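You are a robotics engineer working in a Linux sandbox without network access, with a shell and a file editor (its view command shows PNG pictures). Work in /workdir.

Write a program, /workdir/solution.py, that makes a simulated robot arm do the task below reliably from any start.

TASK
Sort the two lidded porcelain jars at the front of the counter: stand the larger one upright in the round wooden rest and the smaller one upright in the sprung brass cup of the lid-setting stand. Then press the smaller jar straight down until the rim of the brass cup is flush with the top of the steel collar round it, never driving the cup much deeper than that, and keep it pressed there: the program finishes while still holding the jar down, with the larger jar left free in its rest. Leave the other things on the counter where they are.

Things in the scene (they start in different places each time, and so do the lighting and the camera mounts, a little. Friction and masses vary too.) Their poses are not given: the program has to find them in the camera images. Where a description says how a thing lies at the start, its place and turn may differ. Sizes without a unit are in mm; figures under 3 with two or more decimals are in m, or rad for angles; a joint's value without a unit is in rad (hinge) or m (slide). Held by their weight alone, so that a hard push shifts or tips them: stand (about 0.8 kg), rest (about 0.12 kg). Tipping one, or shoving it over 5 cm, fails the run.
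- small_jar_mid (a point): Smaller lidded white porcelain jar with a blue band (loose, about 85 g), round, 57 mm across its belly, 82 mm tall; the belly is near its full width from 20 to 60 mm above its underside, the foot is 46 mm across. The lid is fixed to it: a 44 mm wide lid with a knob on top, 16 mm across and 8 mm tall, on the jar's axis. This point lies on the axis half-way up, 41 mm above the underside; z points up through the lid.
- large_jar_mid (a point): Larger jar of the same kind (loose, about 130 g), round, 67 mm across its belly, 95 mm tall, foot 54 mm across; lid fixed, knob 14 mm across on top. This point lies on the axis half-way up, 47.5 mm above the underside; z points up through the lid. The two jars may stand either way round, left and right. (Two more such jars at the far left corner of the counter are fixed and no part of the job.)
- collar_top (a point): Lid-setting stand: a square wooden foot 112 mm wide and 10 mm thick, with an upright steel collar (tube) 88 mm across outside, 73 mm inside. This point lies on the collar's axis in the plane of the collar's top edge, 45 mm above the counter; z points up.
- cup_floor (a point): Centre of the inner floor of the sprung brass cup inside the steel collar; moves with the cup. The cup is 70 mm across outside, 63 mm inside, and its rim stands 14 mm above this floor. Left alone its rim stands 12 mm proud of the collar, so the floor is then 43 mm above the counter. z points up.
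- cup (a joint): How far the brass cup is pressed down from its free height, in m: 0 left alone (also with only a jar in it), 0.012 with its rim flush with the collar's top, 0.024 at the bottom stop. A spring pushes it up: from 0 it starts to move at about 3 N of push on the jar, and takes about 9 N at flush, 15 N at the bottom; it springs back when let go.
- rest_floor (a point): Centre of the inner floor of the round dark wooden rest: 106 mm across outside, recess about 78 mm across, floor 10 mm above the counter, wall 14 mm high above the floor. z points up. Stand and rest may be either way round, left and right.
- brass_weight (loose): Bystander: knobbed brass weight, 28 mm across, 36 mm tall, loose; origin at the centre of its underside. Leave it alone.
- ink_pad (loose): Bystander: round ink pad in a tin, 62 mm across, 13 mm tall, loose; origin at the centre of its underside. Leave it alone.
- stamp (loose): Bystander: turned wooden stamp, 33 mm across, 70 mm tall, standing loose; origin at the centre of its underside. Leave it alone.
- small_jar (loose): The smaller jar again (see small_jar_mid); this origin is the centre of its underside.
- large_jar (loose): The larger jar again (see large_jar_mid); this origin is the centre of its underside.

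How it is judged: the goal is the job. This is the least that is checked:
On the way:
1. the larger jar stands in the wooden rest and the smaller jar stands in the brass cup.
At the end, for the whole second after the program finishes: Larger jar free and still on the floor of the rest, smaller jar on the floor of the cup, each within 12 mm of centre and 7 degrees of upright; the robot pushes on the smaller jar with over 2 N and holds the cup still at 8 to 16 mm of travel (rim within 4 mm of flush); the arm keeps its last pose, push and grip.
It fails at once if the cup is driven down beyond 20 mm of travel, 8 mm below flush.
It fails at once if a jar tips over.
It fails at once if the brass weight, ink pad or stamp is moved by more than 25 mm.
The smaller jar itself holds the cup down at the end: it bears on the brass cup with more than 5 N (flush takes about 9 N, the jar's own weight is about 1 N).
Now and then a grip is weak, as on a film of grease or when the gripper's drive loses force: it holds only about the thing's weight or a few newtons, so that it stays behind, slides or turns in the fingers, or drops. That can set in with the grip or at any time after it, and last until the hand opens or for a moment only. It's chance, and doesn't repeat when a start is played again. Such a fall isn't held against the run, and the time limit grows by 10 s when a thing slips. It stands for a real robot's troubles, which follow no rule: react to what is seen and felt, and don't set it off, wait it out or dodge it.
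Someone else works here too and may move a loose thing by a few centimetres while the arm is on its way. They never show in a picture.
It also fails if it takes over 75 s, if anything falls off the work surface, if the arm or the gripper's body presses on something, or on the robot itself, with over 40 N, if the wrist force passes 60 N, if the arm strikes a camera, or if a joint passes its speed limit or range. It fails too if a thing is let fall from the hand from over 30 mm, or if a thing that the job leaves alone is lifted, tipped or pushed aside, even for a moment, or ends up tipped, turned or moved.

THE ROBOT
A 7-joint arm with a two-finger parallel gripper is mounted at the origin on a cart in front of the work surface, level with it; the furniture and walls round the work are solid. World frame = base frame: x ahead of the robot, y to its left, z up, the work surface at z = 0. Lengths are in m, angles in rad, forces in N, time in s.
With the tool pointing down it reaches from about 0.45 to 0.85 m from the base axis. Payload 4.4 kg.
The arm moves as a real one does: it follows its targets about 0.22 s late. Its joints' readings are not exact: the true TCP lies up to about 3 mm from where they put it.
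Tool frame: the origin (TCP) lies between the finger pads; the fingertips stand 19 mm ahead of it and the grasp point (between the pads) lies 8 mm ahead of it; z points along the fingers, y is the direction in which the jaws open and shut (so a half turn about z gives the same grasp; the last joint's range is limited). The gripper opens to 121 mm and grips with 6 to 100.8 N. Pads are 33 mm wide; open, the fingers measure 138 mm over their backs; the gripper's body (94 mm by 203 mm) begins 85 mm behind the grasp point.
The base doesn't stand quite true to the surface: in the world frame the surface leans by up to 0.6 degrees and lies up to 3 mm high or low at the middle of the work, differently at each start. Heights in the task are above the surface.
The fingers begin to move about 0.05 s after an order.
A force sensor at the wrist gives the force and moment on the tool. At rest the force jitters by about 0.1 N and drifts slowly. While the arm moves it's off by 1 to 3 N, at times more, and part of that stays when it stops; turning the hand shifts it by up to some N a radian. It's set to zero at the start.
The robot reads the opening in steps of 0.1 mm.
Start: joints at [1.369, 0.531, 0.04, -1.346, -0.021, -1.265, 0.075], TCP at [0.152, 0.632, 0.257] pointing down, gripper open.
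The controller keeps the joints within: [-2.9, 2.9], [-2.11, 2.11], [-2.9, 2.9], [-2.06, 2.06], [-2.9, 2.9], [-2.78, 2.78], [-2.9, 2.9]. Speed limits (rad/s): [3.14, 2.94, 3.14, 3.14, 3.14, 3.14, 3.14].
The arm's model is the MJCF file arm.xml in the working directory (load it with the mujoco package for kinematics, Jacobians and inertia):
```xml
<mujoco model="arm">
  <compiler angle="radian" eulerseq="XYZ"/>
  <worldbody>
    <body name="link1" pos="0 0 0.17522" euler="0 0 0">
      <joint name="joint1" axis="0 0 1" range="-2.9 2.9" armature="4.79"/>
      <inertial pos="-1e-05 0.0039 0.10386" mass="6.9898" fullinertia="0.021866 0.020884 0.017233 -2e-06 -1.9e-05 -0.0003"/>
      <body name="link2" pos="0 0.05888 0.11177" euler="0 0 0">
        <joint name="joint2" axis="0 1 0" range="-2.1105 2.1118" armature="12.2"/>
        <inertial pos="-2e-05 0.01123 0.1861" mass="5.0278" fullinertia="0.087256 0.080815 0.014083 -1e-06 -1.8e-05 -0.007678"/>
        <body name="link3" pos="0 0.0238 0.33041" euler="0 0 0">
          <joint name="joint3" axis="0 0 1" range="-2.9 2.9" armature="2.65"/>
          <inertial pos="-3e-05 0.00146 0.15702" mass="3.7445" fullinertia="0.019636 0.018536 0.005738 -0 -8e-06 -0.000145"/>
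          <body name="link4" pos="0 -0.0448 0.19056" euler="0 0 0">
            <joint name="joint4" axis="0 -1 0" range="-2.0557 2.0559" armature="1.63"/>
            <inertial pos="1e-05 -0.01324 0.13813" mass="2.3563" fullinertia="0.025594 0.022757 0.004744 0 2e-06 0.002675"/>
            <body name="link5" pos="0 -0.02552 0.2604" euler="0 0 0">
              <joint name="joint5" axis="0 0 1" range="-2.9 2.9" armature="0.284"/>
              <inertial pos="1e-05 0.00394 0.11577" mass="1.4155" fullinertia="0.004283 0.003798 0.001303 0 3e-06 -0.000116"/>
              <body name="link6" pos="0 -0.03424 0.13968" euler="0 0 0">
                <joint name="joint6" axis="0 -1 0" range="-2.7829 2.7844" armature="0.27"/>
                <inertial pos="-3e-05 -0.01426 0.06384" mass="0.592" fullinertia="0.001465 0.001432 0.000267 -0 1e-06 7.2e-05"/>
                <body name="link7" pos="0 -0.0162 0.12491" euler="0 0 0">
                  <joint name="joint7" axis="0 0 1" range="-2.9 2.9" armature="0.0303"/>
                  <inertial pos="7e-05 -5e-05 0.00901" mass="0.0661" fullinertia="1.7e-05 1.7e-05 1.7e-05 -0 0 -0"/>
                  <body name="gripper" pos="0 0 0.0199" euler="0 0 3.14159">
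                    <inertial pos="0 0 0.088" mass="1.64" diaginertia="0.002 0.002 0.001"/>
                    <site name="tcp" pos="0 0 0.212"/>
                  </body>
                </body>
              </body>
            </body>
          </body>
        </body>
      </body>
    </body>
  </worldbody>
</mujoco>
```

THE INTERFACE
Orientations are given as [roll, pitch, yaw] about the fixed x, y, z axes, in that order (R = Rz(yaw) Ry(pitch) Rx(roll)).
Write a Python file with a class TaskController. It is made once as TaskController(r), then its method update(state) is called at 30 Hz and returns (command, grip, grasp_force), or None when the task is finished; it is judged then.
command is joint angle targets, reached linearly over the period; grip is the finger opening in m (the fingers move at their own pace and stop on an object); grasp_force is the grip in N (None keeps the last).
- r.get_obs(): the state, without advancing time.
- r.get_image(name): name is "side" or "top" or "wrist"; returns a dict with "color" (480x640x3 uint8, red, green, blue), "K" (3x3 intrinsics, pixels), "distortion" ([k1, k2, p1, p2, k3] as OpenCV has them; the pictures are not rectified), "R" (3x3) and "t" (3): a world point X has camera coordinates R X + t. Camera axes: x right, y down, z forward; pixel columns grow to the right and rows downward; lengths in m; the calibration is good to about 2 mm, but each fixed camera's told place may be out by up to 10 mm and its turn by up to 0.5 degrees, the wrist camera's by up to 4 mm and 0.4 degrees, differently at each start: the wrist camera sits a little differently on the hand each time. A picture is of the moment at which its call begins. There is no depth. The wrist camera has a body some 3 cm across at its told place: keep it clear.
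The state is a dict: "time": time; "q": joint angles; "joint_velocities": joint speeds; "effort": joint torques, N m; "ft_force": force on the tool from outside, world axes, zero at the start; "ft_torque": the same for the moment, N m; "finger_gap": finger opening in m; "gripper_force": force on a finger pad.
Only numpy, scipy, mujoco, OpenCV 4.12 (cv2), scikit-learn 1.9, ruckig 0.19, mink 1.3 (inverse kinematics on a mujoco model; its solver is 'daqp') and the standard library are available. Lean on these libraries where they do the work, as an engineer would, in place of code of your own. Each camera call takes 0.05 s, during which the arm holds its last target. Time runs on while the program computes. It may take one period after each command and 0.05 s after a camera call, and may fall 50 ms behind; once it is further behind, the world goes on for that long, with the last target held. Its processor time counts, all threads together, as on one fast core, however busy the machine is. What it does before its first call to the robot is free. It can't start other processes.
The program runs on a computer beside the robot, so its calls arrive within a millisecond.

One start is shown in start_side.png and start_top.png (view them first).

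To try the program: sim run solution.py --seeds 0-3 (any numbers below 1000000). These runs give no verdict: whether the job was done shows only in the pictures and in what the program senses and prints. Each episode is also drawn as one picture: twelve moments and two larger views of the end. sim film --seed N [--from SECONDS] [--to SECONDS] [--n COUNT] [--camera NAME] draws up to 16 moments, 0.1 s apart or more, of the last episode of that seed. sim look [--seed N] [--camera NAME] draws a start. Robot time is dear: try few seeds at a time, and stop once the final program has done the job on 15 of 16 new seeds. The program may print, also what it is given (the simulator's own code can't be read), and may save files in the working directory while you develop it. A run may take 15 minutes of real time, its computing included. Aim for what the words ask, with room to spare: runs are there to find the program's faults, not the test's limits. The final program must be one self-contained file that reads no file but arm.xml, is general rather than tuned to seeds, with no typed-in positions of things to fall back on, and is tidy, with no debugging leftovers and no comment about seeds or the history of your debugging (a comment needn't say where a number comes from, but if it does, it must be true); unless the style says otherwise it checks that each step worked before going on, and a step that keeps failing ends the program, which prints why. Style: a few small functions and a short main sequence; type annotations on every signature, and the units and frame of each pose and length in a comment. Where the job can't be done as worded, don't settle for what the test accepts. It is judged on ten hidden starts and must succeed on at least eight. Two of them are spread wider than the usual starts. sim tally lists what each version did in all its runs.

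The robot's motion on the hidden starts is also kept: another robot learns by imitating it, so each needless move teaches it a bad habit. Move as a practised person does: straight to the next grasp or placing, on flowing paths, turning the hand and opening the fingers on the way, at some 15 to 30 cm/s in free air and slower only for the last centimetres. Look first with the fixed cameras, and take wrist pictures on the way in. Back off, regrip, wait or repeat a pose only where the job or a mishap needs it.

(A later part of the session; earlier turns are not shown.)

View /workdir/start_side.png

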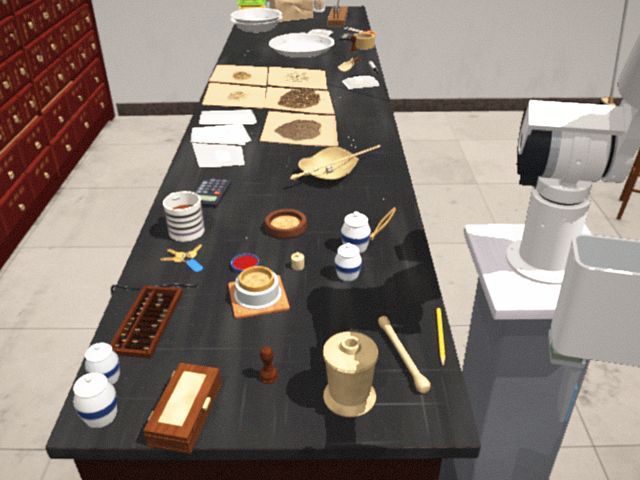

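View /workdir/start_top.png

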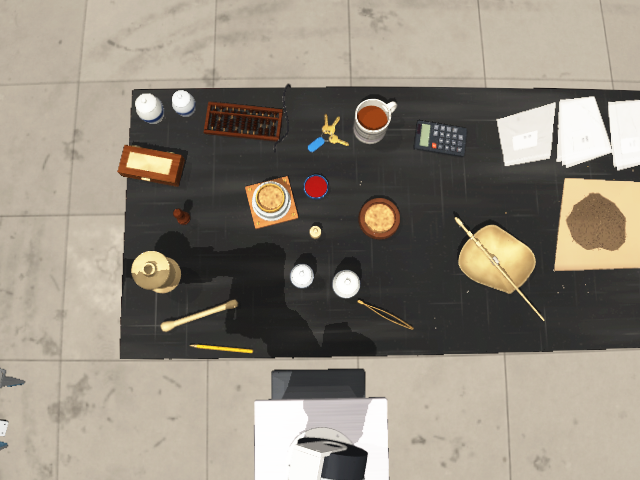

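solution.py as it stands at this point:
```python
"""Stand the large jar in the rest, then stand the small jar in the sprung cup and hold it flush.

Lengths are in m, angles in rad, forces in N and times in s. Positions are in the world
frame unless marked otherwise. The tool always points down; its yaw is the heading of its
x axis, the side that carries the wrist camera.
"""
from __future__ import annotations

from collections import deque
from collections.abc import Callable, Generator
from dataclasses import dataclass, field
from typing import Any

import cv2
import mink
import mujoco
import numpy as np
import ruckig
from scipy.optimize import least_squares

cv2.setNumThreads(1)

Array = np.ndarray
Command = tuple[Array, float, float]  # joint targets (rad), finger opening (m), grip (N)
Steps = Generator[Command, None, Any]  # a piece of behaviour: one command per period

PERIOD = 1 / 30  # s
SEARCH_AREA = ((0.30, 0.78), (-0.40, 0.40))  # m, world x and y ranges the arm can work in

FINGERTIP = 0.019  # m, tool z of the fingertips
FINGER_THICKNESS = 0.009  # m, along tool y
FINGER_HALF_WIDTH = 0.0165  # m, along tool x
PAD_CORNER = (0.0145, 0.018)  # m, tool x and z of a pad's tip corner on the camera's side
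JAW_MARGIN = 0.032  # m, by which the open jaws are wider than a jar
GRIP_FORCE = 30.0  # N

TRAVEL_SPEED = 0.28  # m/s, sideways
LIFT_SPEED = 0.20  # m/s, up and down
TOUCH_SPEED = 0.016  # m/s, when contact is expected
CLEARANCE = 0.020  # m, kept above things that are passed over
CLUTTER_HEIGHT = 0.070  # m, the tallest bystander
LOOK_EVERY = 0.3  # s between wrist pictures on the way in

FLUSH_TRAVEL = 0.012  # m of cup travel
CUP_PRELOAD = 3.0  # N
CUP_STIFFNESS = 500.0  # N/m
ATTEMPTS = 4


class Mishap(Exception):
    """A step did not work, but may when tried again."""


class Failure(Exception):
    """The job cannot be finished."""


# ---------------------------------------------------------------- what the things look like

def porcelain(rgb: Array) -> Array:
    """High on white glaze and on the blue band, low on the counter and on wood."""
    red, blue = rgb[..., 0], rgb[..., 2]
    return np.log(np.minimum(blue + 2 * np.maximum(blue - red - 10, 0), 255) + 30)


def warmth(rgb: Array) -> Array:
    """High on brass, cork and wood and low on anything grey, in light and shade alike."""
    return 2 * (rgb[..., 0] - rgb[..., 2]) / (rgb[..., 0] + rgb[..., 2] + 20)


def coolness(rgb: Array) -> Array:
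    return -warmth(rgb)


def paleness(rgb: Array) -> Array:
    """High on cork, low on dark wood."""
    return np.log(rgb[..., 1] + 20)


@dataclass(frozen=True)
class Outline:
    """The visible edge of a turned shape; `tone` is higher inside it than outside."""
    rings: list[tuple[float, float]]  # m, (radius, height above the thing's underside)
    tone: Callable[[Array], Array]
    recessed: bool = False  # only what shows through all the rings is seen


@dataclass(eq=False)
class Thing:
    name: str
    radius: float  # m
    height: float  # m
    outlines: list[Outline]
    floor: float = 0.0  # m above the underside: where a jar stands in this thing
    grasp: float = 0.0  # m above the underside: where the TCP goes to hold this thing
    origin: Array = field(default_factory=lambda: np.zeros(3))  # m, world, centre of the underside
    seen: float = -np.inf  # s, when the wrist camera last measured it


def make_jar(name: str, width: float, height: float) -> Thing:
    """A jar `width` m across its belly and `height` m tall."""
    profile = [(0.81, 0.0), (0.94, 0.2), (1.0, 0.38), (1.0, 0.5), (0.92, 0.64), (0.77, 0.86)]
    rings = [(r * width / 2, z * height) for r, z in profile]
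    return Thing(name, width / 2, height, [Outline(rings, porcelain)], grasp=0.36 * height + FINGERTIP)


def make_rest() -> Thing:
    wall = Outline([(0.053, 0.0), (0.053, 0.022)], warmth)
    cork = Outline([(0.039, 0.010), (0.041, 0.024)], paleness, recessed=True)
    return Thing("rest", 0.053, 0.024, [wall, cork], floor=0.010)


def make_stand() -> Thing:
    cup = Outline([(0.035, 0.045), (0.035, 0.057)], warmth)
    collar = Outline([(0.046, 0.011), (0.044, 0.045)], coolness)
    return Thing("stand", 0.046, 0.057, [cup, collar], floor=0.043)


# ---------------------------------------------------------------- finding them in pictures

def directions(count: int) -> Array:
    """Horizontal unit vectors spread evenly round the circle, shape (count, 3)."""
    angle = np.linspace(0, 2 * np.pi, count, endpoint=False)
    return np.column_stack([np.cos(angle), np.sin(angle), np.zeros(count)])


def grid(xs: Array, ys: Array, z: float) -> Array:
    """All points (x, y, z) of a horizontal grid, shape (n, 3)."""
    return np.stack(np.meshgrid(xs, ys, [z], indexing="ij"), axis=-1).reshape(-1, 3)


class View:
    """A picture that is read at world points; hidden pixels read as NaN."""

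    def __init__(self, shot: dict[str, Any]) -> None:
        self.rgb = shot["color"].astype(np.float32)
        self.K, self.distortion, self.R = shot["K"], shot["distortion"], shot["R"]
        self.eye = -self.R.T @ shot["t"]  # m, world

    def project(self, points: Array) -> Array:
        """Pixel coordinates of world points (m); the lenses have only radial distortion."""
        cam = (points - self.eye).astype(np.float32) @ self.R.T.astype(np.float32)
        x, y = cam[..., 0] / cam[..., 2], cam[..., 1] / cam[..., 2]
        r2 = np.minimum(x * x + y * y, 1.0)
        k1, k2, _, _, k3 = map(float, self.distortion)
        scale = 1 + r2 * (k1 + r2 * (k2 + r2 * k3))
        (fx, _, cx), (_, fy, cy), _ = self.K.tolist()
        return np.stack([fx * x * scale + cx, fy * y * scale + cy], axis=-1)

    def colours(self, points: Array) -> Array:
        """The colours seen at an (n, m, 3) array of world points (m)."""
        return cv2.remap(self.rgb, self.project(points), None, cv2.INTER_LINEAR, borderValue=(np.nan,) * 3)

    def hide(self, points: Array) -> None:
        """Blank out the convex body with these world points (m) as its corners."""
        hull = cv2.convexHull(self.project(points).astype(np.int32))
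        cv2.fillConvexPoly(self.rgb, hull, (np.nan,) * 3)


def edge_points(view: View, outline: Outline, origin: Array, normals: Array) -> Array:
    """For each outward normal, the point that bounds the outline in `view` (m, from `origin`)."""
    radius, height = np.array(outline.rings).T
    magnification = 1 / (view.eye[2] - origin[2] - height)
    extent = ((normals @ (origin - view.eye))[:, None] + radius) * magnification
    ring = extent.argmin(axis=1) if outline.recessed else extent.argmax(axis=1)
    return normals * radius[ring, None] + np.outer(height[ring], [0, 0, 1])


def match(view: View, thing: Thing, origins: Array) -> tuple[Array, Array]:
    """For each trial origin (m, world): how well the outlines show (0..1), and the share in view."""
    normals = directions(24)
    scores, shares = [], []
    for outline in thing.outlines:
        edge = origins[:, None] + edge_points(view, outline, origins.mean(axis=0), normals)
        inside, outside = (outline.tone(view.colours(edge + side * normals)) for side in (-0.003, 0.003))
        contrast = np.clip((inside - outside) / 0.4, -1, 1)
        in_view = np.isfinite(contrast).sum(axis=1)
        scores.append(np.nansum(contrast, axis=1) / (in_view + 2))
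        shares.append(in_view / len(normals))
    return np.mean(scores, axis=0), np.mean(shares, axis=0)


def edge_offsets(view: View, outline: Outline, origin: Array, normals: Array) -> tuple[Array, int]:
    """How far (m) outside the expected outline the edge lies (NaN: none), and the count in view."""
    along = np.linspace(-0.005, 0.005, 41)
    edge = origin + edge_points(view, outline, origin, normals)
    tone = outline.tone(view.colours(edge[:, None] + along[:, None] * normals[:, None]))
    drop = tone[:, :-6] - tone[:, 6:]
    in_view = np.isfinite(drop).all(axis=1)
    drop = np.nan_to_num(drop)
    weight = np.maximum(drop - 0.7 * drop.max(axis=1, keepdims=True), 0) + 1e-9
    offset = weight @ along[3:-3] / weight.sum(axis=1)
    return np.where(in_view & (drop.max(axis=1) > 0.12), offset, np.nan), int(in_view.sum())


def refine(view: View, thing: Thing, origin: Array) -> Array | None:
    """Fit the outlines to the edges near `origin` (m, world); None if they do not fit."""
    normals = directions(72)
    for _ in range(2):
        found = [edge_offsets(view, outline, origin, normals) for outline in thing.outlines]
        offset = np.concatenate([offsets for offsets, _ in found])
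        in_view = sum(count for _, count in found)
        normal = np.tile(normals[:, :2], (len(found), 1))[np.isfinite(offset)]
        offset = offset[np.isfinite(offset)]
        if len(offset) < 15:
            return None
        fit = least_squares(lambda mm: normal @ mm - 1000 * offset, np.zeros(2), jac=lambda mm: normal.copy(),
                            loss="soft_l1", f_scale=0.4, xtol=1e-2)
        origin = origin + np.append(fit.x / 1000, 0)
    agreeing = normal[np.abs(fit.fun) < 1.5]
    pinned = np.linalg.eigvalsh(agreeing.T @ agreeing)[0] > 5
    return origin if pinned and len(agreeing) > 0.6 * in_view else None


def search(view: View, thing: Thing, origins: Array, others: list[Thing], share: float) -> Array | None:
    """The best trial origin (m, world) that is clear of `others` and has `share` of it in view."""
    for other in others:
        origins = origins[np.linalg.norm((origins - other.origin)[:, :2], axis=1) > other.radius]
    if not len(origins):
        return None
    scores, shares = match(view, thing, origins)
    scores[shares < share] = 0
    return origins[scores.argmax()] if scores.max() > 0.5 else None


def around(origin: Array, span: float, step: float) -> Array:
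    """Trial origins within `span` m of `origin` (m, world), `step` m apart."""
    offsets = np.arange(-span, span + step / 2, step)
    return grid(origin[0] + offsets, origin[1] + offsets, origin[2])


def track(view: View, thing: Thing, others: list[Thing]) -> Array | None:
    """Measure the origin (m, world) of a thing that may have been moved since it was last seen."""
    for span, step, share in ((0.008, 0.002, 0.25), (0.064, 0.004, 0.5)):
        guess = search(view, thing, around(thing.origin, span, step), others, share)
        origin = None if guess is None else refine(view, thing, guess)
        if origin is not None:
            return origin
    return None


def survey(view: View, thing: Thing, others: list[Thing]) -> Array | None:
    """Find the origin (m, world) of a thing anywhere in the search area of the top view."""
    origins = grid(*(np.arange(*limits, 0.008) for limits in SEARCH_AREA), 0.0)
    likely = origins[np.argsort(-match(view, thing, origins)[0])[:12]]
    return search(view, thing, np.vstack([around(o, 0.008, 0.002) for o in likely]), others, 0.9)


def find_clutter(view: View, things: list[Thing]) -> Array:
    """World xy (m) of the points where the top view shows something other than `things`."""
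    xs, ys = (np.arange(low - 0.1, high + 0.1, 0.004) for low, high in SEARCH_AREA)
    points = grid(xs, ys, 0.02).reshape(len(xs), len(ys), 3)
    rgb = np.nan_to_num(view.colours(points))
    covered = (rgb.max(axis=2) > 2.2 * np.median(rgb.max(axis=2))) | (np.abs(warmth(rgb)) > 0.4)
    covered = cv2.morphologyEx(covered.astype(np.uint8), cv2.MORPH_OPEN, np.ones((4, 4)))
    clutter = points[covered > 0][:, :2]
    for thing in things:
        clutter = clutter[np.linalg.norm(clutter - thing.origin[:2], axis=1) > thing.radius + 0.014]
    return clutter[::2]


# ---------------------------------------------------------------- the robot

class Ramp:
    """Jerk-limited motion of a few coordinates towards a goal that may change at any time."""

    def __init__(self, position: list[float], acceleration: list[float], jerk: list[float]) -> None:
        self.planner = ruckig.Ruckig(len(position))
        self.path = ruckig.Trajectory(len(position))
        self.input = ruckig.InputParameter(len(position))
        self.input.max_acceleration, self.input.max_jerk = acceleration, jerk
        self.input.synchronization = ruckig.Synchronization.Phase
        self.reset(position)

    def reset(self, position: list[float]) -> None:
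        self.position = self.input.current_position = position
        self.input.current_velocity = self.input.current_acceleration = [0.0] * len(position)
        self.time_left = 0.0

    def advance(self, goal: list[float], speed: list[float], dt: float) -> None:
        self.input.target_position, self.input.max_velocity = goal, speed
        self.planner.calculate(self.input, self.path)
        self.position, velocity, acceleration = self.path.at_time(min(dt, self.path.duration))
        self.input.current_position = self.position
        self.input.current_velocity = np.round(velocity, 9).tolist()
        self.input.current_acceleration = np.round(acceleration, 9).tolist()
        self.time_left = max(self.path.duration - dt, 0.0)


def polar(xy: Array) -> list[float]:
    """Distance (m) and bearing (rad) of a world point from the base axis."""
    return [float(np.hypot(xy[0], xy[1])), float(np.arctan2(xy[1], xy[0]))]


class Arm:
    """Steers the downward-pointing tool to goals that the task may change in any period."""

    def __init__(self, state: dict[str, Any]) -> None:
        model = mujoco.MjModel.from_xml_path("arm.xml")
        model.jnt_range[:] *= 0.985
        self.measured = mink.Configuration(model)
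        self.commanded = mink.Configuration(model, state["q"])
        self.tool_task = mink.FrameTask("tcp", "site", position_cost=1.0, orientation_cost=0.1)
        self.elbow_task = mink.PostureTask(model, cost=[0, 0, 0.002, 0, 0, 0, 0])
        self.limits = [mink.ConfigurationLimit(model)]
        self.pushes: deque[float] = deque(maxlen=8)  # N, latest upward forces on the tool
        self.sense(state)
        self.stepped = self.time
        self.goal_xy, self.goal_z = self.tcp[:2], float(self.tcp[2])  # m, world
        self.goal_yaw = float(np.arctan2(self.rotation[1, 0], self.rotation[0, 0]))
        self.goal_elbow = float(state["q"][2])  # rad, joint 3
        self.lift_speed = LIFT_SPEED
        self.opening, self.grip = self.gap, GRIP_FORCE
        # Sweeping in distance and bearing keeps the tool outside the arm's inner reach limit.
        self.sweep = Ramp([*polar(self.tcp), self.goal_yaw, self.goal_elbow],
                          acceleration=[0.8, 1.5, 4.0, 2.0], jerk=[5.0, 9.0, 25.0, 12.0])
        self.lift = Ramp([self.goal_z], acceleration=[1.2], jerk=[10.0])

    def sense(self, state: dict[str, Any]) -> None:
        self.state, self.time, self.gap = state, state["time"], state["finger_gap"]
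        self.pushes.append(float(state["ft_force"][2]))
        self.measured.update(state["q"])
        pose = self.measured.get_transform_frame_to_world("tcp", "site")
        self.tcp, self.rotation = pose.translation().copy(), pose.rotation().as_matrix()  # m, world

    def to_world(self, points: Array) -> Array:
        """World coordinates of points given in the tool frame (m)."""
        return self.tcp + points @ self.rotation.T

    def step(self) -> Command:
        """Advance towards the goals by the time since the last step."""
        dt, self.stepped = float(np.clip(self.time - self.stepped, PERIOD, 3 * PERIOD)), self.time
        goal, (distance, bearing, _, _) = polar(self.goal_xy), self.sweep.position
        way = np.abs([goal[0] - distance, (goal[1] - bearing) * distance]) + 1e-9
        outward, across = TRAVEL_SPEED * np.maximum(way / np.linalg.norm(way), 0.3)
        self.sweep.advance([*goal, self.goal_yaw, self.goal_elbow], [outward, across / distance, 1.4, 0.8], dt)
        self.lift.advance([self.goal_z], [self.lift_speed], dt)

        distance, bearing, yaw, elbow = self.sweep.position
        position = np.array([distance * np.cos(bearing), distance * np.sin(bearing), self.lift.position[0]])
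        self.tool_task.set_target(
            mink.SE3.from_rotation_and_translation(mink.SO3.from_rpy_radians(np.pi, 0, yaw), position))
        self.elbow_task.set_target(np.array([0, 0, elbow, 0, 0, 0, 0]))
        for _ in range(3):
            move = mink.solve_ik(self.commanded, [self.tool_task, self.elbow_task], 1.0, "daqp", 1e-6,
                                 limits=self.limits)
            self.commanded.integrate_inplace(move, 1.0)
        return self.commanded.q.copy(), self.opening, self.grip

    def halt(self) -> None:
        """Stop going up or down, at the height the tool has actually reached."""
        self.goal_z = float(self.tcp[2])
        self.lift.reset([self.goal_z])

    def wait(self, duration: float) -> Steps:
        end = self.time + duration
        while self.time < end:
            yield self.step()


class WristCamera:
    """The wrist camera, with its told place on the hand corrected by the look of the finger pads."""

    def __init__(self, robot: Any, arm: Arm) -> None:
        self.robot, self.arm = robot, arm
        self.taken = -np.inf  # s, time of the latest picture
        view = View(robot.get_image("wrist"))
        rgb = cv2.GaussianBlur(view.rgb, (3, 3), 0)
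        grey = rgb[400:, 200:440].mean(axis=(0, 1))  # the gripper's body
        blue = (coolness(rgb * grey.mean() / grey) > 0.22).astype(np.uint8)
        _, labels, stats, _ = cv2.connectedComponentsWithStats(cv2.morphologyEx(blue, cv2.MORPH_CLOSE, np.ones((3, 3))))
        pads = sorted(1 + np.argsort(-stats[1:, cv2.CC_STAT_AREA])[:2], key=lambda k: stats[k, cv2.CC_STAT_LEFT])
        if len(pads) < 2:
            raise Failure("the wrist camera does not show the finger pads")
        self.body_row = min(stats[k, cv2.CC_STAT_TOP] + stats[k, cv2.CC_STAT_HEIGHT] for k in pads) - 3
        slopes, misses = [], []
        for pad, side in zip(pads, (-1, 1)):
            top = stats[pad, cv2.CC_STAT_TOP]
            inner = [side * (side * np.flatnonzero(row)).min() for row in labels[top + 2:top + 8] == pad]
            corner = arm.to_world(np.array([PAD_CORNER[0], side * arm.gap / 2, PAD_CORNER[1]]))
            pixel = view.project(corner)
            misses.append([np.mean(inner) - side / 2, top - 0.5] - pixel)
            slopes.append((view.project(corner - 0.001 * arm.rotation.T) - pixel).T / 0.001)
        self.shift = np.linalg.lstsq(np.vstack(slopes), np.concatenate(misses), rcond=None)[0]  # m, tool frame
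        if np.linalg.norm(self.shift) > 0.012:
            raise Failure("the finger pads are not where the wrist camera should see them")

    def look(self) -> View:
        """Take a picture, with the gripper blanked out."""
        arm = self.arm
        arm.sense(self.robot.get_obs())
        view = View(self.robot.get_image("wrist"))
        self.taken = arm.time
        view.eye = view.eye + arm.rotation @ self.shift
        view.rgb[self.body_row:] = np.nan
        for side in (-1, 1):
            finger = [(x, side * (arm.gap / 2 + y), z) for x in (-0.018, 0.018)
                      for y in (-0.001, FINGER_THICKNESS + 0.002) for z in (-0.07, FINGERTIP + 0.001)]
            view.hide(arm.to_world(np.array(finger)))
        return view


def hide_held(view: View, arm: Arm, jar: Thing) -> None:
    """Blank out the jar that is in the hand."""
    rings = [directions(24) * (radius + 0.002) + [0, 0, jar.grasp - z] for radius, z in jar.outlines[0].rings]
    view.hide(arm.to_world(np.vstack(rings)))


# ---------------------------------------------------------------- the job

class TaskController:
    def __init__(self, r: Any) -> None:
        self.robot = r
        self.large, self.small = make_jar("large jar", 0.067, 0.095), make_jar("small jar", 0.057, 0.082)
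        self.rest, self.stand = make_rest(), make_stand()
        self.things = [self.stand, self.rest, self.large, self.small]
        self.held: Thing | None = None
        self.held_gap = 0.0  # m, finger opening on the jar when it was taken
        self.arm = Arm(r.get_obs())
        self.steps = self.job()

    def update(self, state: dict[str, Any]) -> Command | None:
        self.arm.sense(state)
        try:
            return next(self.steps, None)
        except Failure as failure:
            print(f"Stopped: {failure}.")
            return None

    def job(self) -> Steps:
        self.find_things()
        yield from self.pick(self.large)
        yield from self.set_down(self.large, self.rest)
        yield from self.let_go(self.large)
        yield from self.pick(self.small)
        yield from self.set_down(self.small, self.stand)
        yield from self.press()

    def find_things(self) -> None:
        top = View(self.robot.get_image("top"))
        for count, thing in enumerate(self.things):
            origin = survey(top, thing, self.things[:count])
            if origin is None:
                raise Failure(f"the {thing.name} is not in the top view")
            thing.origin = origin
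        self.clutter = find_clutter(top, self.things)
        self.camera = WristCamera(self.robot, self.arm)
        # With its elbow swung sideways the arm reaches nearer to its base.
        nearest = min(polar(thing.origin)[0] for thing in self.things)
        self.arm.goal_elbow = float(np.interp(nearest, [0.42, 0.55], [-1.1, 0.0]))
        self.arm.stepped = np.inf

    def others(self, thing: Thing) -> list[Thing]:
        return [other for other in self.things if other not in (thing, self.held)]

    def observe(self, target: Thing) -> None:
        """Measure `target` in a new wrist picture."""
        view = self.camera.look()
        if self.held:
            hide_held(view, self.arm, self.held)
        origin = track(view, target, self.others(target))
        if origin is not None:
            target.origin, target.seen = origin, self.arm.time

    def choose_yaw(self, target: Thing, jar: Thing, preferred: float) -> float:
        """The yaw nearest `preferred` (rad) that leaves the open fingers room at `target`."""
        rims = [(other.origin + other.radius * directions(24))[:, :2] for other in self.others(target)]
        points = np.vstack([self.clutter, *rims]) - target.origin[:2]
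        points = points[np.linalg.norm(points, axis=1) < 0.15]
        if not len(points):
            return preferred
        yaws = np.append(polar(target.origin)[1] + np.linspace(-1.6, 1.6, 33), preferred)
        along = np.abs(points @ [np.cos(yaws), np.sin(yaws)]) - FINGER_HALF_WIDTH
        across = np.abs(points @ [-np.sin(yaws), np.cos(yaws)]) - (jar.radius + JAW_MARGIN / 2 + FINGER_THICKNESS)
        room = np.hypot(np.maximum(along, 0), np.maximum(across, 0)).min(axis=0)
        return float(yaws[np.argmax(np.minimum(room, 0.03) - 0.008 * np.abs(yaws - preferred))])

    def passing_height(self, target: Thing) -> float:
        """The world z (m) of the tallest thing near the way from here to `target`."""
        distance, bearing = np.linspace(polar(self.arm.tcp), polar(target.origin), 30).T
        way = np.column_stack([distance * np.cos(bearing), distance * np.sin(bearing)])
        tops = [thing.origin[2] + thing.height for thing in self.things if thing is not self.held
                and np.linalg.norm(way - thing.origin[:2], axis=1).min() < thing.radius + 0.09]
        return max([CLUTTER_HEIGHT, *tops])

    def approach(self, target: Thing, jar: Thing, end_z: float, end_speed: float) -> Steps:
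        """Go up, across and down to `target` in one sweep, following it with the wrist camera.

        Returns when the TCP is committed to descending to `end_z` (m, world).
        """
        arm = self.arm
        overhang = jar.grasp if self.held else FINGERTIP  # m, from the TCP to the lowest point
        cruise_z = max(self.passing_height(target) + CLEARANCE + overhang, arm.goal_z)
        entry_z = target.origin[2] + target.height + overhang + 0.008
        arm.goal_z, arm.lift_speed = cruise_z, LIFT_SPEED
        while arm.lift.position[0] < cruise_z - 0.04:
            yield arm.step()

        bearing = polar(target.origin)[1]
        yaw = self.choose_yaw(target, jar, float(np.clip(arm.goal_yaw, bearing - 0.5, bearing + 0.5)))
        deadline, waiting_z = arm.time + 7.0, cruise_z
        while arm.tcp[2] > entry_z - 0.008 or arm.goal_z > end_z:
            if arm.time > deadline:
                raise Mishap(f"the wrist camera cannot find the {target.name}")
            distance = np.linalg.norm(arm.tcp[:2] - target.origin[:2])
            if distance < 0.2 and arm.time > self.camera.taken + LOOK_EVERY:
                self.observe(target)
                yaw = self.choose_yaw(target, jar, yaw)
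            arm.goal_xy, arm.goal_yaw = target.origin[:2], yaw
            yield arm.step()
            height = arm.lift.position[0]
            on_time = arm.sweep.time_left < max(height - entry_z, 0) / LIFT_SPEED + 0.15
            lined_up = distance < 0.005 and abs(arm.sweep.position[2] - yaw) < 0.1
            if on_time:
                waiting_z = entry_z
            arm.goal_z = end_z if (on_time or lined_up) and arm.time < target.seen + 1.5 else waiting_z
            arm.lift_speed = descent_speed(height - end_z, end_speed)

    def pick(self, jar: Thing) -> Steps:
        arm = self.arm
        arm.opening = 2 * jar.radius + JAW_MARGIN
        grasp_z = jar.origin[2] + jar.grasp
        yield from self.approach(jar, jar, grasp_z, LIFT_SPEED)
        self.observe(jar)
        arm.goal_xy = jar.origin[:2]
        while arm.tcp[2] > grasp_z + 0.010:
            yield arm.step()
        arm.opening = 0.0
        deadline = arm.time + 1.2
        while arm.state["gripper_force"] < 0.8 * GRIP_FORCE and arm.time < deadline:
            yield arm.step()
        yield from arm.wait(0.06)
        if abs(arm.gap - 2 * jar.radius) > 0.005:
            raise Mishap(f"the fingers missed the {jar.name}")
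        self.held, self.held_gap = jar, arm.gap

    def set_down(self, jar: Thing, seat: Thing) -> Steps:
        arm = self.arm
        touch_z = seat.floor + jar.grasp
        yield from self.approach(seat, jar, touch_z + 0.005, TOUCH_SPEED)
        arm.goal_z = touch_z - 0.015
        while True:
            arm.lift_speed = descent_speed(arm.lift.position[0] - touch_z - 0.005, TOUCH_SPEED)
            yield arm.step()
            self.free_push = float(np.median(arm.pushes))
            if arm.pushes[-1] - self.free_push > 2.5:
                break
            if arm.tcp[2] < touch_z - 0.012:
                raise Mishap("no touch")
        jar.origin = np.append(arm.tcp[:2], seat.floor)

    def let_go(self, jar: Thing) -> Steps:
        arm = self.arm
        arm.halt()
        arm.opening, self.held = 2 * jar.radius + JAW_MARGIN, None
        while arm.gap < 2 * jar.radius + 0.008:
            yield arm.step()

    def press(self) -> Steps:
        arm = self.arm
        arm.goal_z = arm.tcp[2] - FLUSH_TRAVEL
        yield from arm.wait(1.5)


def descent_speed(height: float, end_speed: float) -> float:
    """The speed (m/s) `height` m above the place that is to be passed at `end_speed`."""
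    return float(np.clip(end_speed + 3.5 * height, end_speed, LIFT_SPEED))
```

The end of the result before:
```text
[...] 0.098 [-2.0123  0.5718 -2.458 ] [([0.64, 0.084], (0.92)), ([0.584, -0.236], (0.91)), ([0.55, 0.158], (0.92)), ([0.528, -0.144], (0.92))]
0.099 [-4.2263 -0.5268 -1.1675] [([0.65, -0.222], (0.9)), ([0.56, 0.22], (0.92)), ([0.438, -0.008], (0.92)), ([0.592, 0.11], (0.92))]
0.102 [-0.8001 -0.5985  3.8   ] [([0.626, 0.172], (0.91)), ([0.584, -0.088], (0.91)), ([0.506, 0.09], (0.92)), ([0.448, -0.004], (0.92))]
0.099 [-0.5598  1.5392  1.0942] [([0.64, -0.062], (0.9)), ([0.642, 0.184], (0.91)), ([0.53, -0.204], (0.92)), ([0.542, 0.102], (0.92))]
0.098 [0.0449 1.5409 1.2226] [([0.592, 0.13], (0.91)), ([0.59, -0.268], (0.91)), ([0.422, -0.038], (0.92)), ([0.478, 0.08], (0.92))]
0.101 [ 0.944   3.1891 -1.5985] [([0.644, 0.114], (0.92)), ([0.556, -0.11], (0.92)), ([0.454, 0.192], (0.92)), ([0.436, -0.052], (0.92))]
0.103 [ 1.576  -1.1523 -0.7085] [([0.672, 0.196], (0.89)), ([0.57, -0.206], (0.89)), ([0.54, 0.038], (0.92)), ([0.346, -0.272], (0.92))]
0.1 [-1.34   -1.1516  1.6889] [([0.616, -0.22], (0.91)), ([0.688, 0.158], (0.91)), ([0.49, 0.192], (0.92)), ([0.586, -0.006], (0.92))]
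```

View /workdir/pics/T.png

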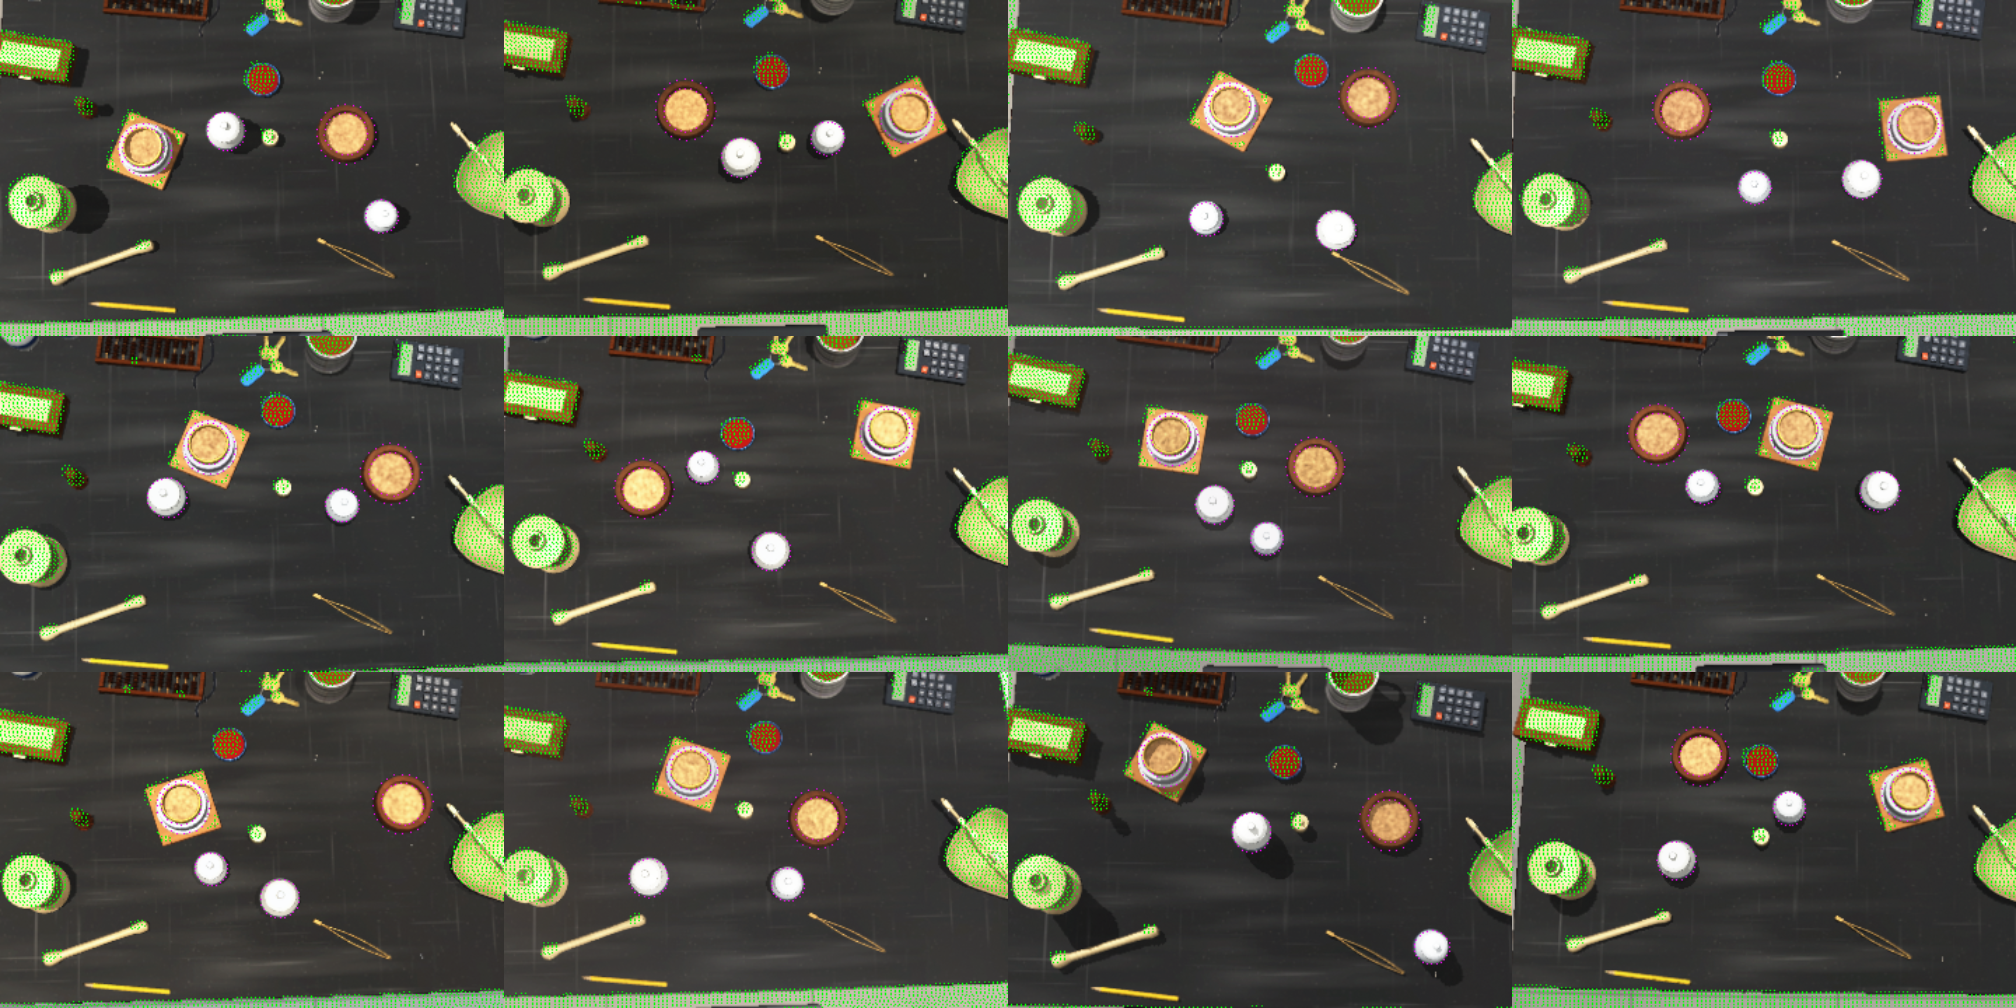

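```bash
cd /workdir; cat > dev/tail.py <<'E'

import pickle as _pk, time as _tm
_Base=TaskController
class _Rb:
    def __init__(s,r): s.r=r; s.pics=[]
    def get_obs(s): return s.r.get_obs()
    def get_image(s,n):
        o=s.r.get_obs(); im=s.r.get_image(n); s.pics.append(dict(im,obs=o,name=n)); return im
class TaskController(_Base):
    def __init__(s,r):
        s.rb=_Rb(r); s.log=[]; super().__init__(s.rb)
    def observe(s,target,*a,**k):
        t=_tm.process_time(); before=target.seen; r=super().observe(target,*a,**k)
        s.rb.pics[-1].update(target=target.name,ok=target.seen!=before,origin=target.origin.copy(),held=s.held.name if s.held else None,cpu=_tm.process_time()-t,things={x.name:x.origin.copy() for x in s.things})
        return r
    def stack(s):
        g=s.steps; n=[]
        while g is not None and getattr(g,'gi_frame',None): n.append(g.__name__); g=g.gi_yieldfrom
        return '/'.join(n[1:])
    def update(s,st):
        try: c=super().update(st)
        except Exception:
            import traceback; print(traceback.format_exc()); c=None
        if c is not None and 'inject' in globals(): c=inject(s,st,c)
        s.log.append(dict(st=st,c=c,tcp=s.arm.tcp.copy(),sweep=list(s.arm.sweep.position),z=s.arm.lift.position[0],where=s.stack()))
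        if c is None:
            for n in('side','top','wrist'): s.rb.get_image(n)
            f='data/run_%d.pkl'%(_tm.time_ns()//1000%10**10); print(f,'t=%.1f'%st['time'])
            _pk.dump(dict(log=s.log,pics=s.rb.pics,shift=s.camera.shift,body_row=s.camera.body_row),open(f,'wb'))
        return c
E
cat > dev/go.sh <<'E'
#!/bin/bash
cd /workdir; cat solution.py dev/tail.py $INJ > dev/logged.py; sim run dev/logged.py "$@"
E
chmod +x dev/go.sh
cat > dev/show.py <<'E'
import sys,pickle,numpy as np
np.set_printoptions(precision=1,suppress=True,linewidth=200)
D=pickle.load(open(sys.argv[1],'rb')); a=sys.argv[2:]
if not a:
  for p in D['pics']:
    if 'target' in p: print(f"{p['obs']['time']:.2f}",p['target'],p['ok'],p['origin']*1000,p['held'],round(p['cpu'],3))
  w=None
  for l in D['log']:
    if l['where']!=w: w=l['where']; print(f"{l['st']['time']:.2f}",w,l['tcp']*1000,round(l['st']['finger_gap'],4),l['st']['ft_force'],np.round(l['sweep'][2],2))
else:
  for l in D['log'][::int(a[2]) if len(a)>2 else 1]:
    st=l['st']
    if float(a[0])<=st['time']<=float(a[1]): print(f"{st['time']:.2f}",l['where'],l['tcp']*1000,f"zc={l['z']*1000:.1f} yaw={l['sweep'][2]:.2f}",st['ft_force'],f"gap={st['finger_gap']*1000:.1f} g={st['gripper_force']:.1f}")
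E
python - <<'E'
s=open('solution.py').read()
s=s.replace("points = np.vstack([self.clutter, *rims]) - target.origin[:2]","points = np.vstack(rims + [self.clutter] * (target is jar)) - target.origin[:2]")
open('solution.py','w').write(s)
E
dev/go.sh --seeds 2-3 --film; for f in data/run_*; do python dev/show.py $f; done
```

```text
seed 2: ran (17.75 s)
  peaks (forces smoothed over 0.04 s; joint_speed as a share of its limit): {'wrist_N': 14.74, 'joint_speed': 0.42}; upsets: ['large_jar was moved 19 mm at 3.0 s']
  printed:
    data/run_3507069455.pkl t=16.3
seed 3: ran (17.43 s, 0.07 s of it while the program computed)
  peaks (forces smoothed over 0.04 s; joint_speed as a share of its limit): {'wrist_N': 16.86, 'joint_speed': 0.21}; upsets: ['large_jar was moved 25 mm at 3.3 s']
  printed:
    data/run_3495219616.pkl t=16.0
seed 2 drawn, picture: /workdir/pics/film_15_2.png
seed 3 drawn, picture: /workdir/pics/film_15_3.png
2 run
3.27 large jar False [ 490. -154.    0.] None 0.006
3.58 large jar True [ 477.9 -120.4    0. ] None 0.012
3.90 large jar True [ 478.1 -120.4    0. ] None 0.01
4.22 large jar True [ 478.3 -120.6    0. ] None 0.011
4.53 large jar True [ 478.7 -120.5    0. ] None 0.005
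4.75 large jar True [ 478.7 -120.4    0. ] None 0.006
6.83 rest False [624. 166.   0.] large jar 0.009
7.15 rest True [622.1 177.5   0. ] large jar 0.008
7.47 rest True [621.2 174.8   0. ] large jar 0.009
7.78 rest True [621.5 175.4   0. ] large jar 0.012
8.10 rest True [621.7 175.5   0. ] large jar 0.011
9.32 small jar False [478.  34.   0.] None 0.009
9.63 small jar False [478.  34.   0.] None 0.007
9.95 small jar True [480.5  44.3   0. ] None 0.007
10.27 small jar True [481.3  44.5   0. ] None 0.008
10.58 small jar True [481.3  44.5   0. ] None 0.008
10.77 small jar True [481.4  44.4   0. ] None 0.008
12.72 stand True [ 588.6 -239.3    0. ] small jar 0.02
13.03 stand False [ 588.6 -239.3    0. ] small jar 0.019
13.35 stand False [ 588.6 -239.3    0. ] small jar 0.017
13.67 stand False [ 588.6 -239.3    0. ] small jar 0.019
0.00 pick/approach [151.8 632.  257. ] 0.1212 [0. 0. 0.] 1.34
4.75 pick [ 480.6 -120.9  111.8] 0.099 [ 0.3 -1.6  1.4] -0.1
5.40 pick/wait [ 479.2 -120.3   54.5] 0.0656 [-0.4 -1.1  3.5] -0.1
5.47 set_down/approach [ 479.2 -120.4   54.5] 0.0654 [-0.4  0.1  7. ] -0.1
8.18 set_down [621.7 174.6  74.4] 0.0654 [ 0.1 -1.7 -1.9] -0.1
8.52 let_go [621.9 175.3  67.1] 0.0654 [-2.  -0.9 12.6] -0.1
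8.68 pick/approach [622.  175.6  66.3] 0.0781 [ 0.1 -0.8 -0.5] -0.1
10.77 pick [482.1  44.7  98.5] 0.0891 [-0.1 -1.1  1.3] -0.1
11.35 pick/wait [481.6  44.9  49.8] 0.0556 [-1.  -1.   4.4] -0.1
11.42 set_down/approach [481.7  44.9  49.7] 0.0555 [-1.7 -1.4 10. ] -0.1
13.78 set_down [ 588.3 -237.5  104.2] 0.0555 [-0.2 -1.5 -1.7] -0.1
14.48 press/wait [ 588.7 -239.3   93.1] 0.0555 [-0.2 -0.6  2.5] -0.1
15.98  [ 589.  -239.5   81.8] 0.0555 [-0.3 -0.4  8.3] -0.1
2.47 large jar False [588.  66.   0.] None 0.008
2.78 large jar True [579.6  63.5   0. ] None 0.006
3.10 large jar True [596.1  56.3   0. ] None 0.01
3.42 large jar True [596.4  57.6   0. ] None 0.008
3.73 large jar True [596.8  57.3   0. ] None 0.004
4.05 large jar True [596.9  57.4   0. ] None 0.01
4.23 large jar True [597.   57.3   0. ] None 0.009
5.75 rest False [ 582. -150.    0.] large jar 0.013
6.07 rest False [ 582. -150.    0.] large jar 0.015
6.38 rest False [ 582. -150.    0.] large jar 0.012
6.70 rest False [ 582. -150.    0.] large jar 0.011
7.02 rest True [ 573.6 -149.6    0. ] large jar 0.009
7.33 rest True [ 573.5 -149.7    0. ] large jar 0.006
7.65 rest True [ 573.1 -149.9    0. ] large jar 0.012
8.97 small jar False [ 428. -204.    0.] None 0.009
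9.28 small jar False [ 428. -204.    0.] None 0.013
9.60 small jar False [ 428. -204.    0.] None 0.008
9.92 small jar True [ 421.6 -202.5    0. ] None 0.005
10.23 small jar True [ 422.8 -202.2    0. ] None 0.009
10.55 small jar True [ 422.9 -202.3    0. ] None 0.009
13.23 stand True [553.3 213.6   0. ] small jar 0.008
13.55 stand False [553.3 213.6   0. ] small jar 0.014
13.87 stand False [553.3 213.6   0. ] small jar 0.015
14.18 stand False [553.3 213.6   0. ] small jar 0.013
0.00 pick/approach [151.7 632.  257. ] 0.1212 [0. 0. 0.] 1.34
4.23 pick [597.7  56.6 111.9] 0.099 [0.1 0.3 2.2] 1.7
4.85 pick/wait [597.4  57.3  54.7] 0.0653 [ 1.7 -0.1  1.8] 1.7
4.92 set_down/approach [597.4  57.3  54.7] 0.0652 [-0.5 -0.   5.7] 1.7
7.80 set_down [ 574.  -149.7   76.6] 0.0652 [-1.1 -0.6 -1.2] 0.25
8.43 let_go [ 573.2 -149.7   63.5] 0.0652 [-0.7 -0.5  2.5] 0.25
8.60 pick/approach [ 573.3 -149.9   62.6] 0.0779 [-0.9 -1.  -0.3] 0.25
10.55 pick [ 424.  -202.3   99.5] 0.0891 [-0.8 -0.4  0.8] 0.06
11.17 pick/wait [ 423.3 -202.    49.5] 0.056 [-1.7 -0.8  3.8] 0.06
11.23 set_down/approach [ 423.3 -202.    49.5] 0.056 [-2.5 -0.5  7.1] 0.06
14.47 set_down [553.6 212.7 104.7] 0.056 [-1.2 -0.6 -0.8] 0.06
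14.80 press/wait [553.5 213.5  95.7] 0.056 [-1.8 -1.   3.4] 0.06
16.30  [553.6 213.8  84.4] 0.056 [-1.8 -1.9  9. ] 0.06
```

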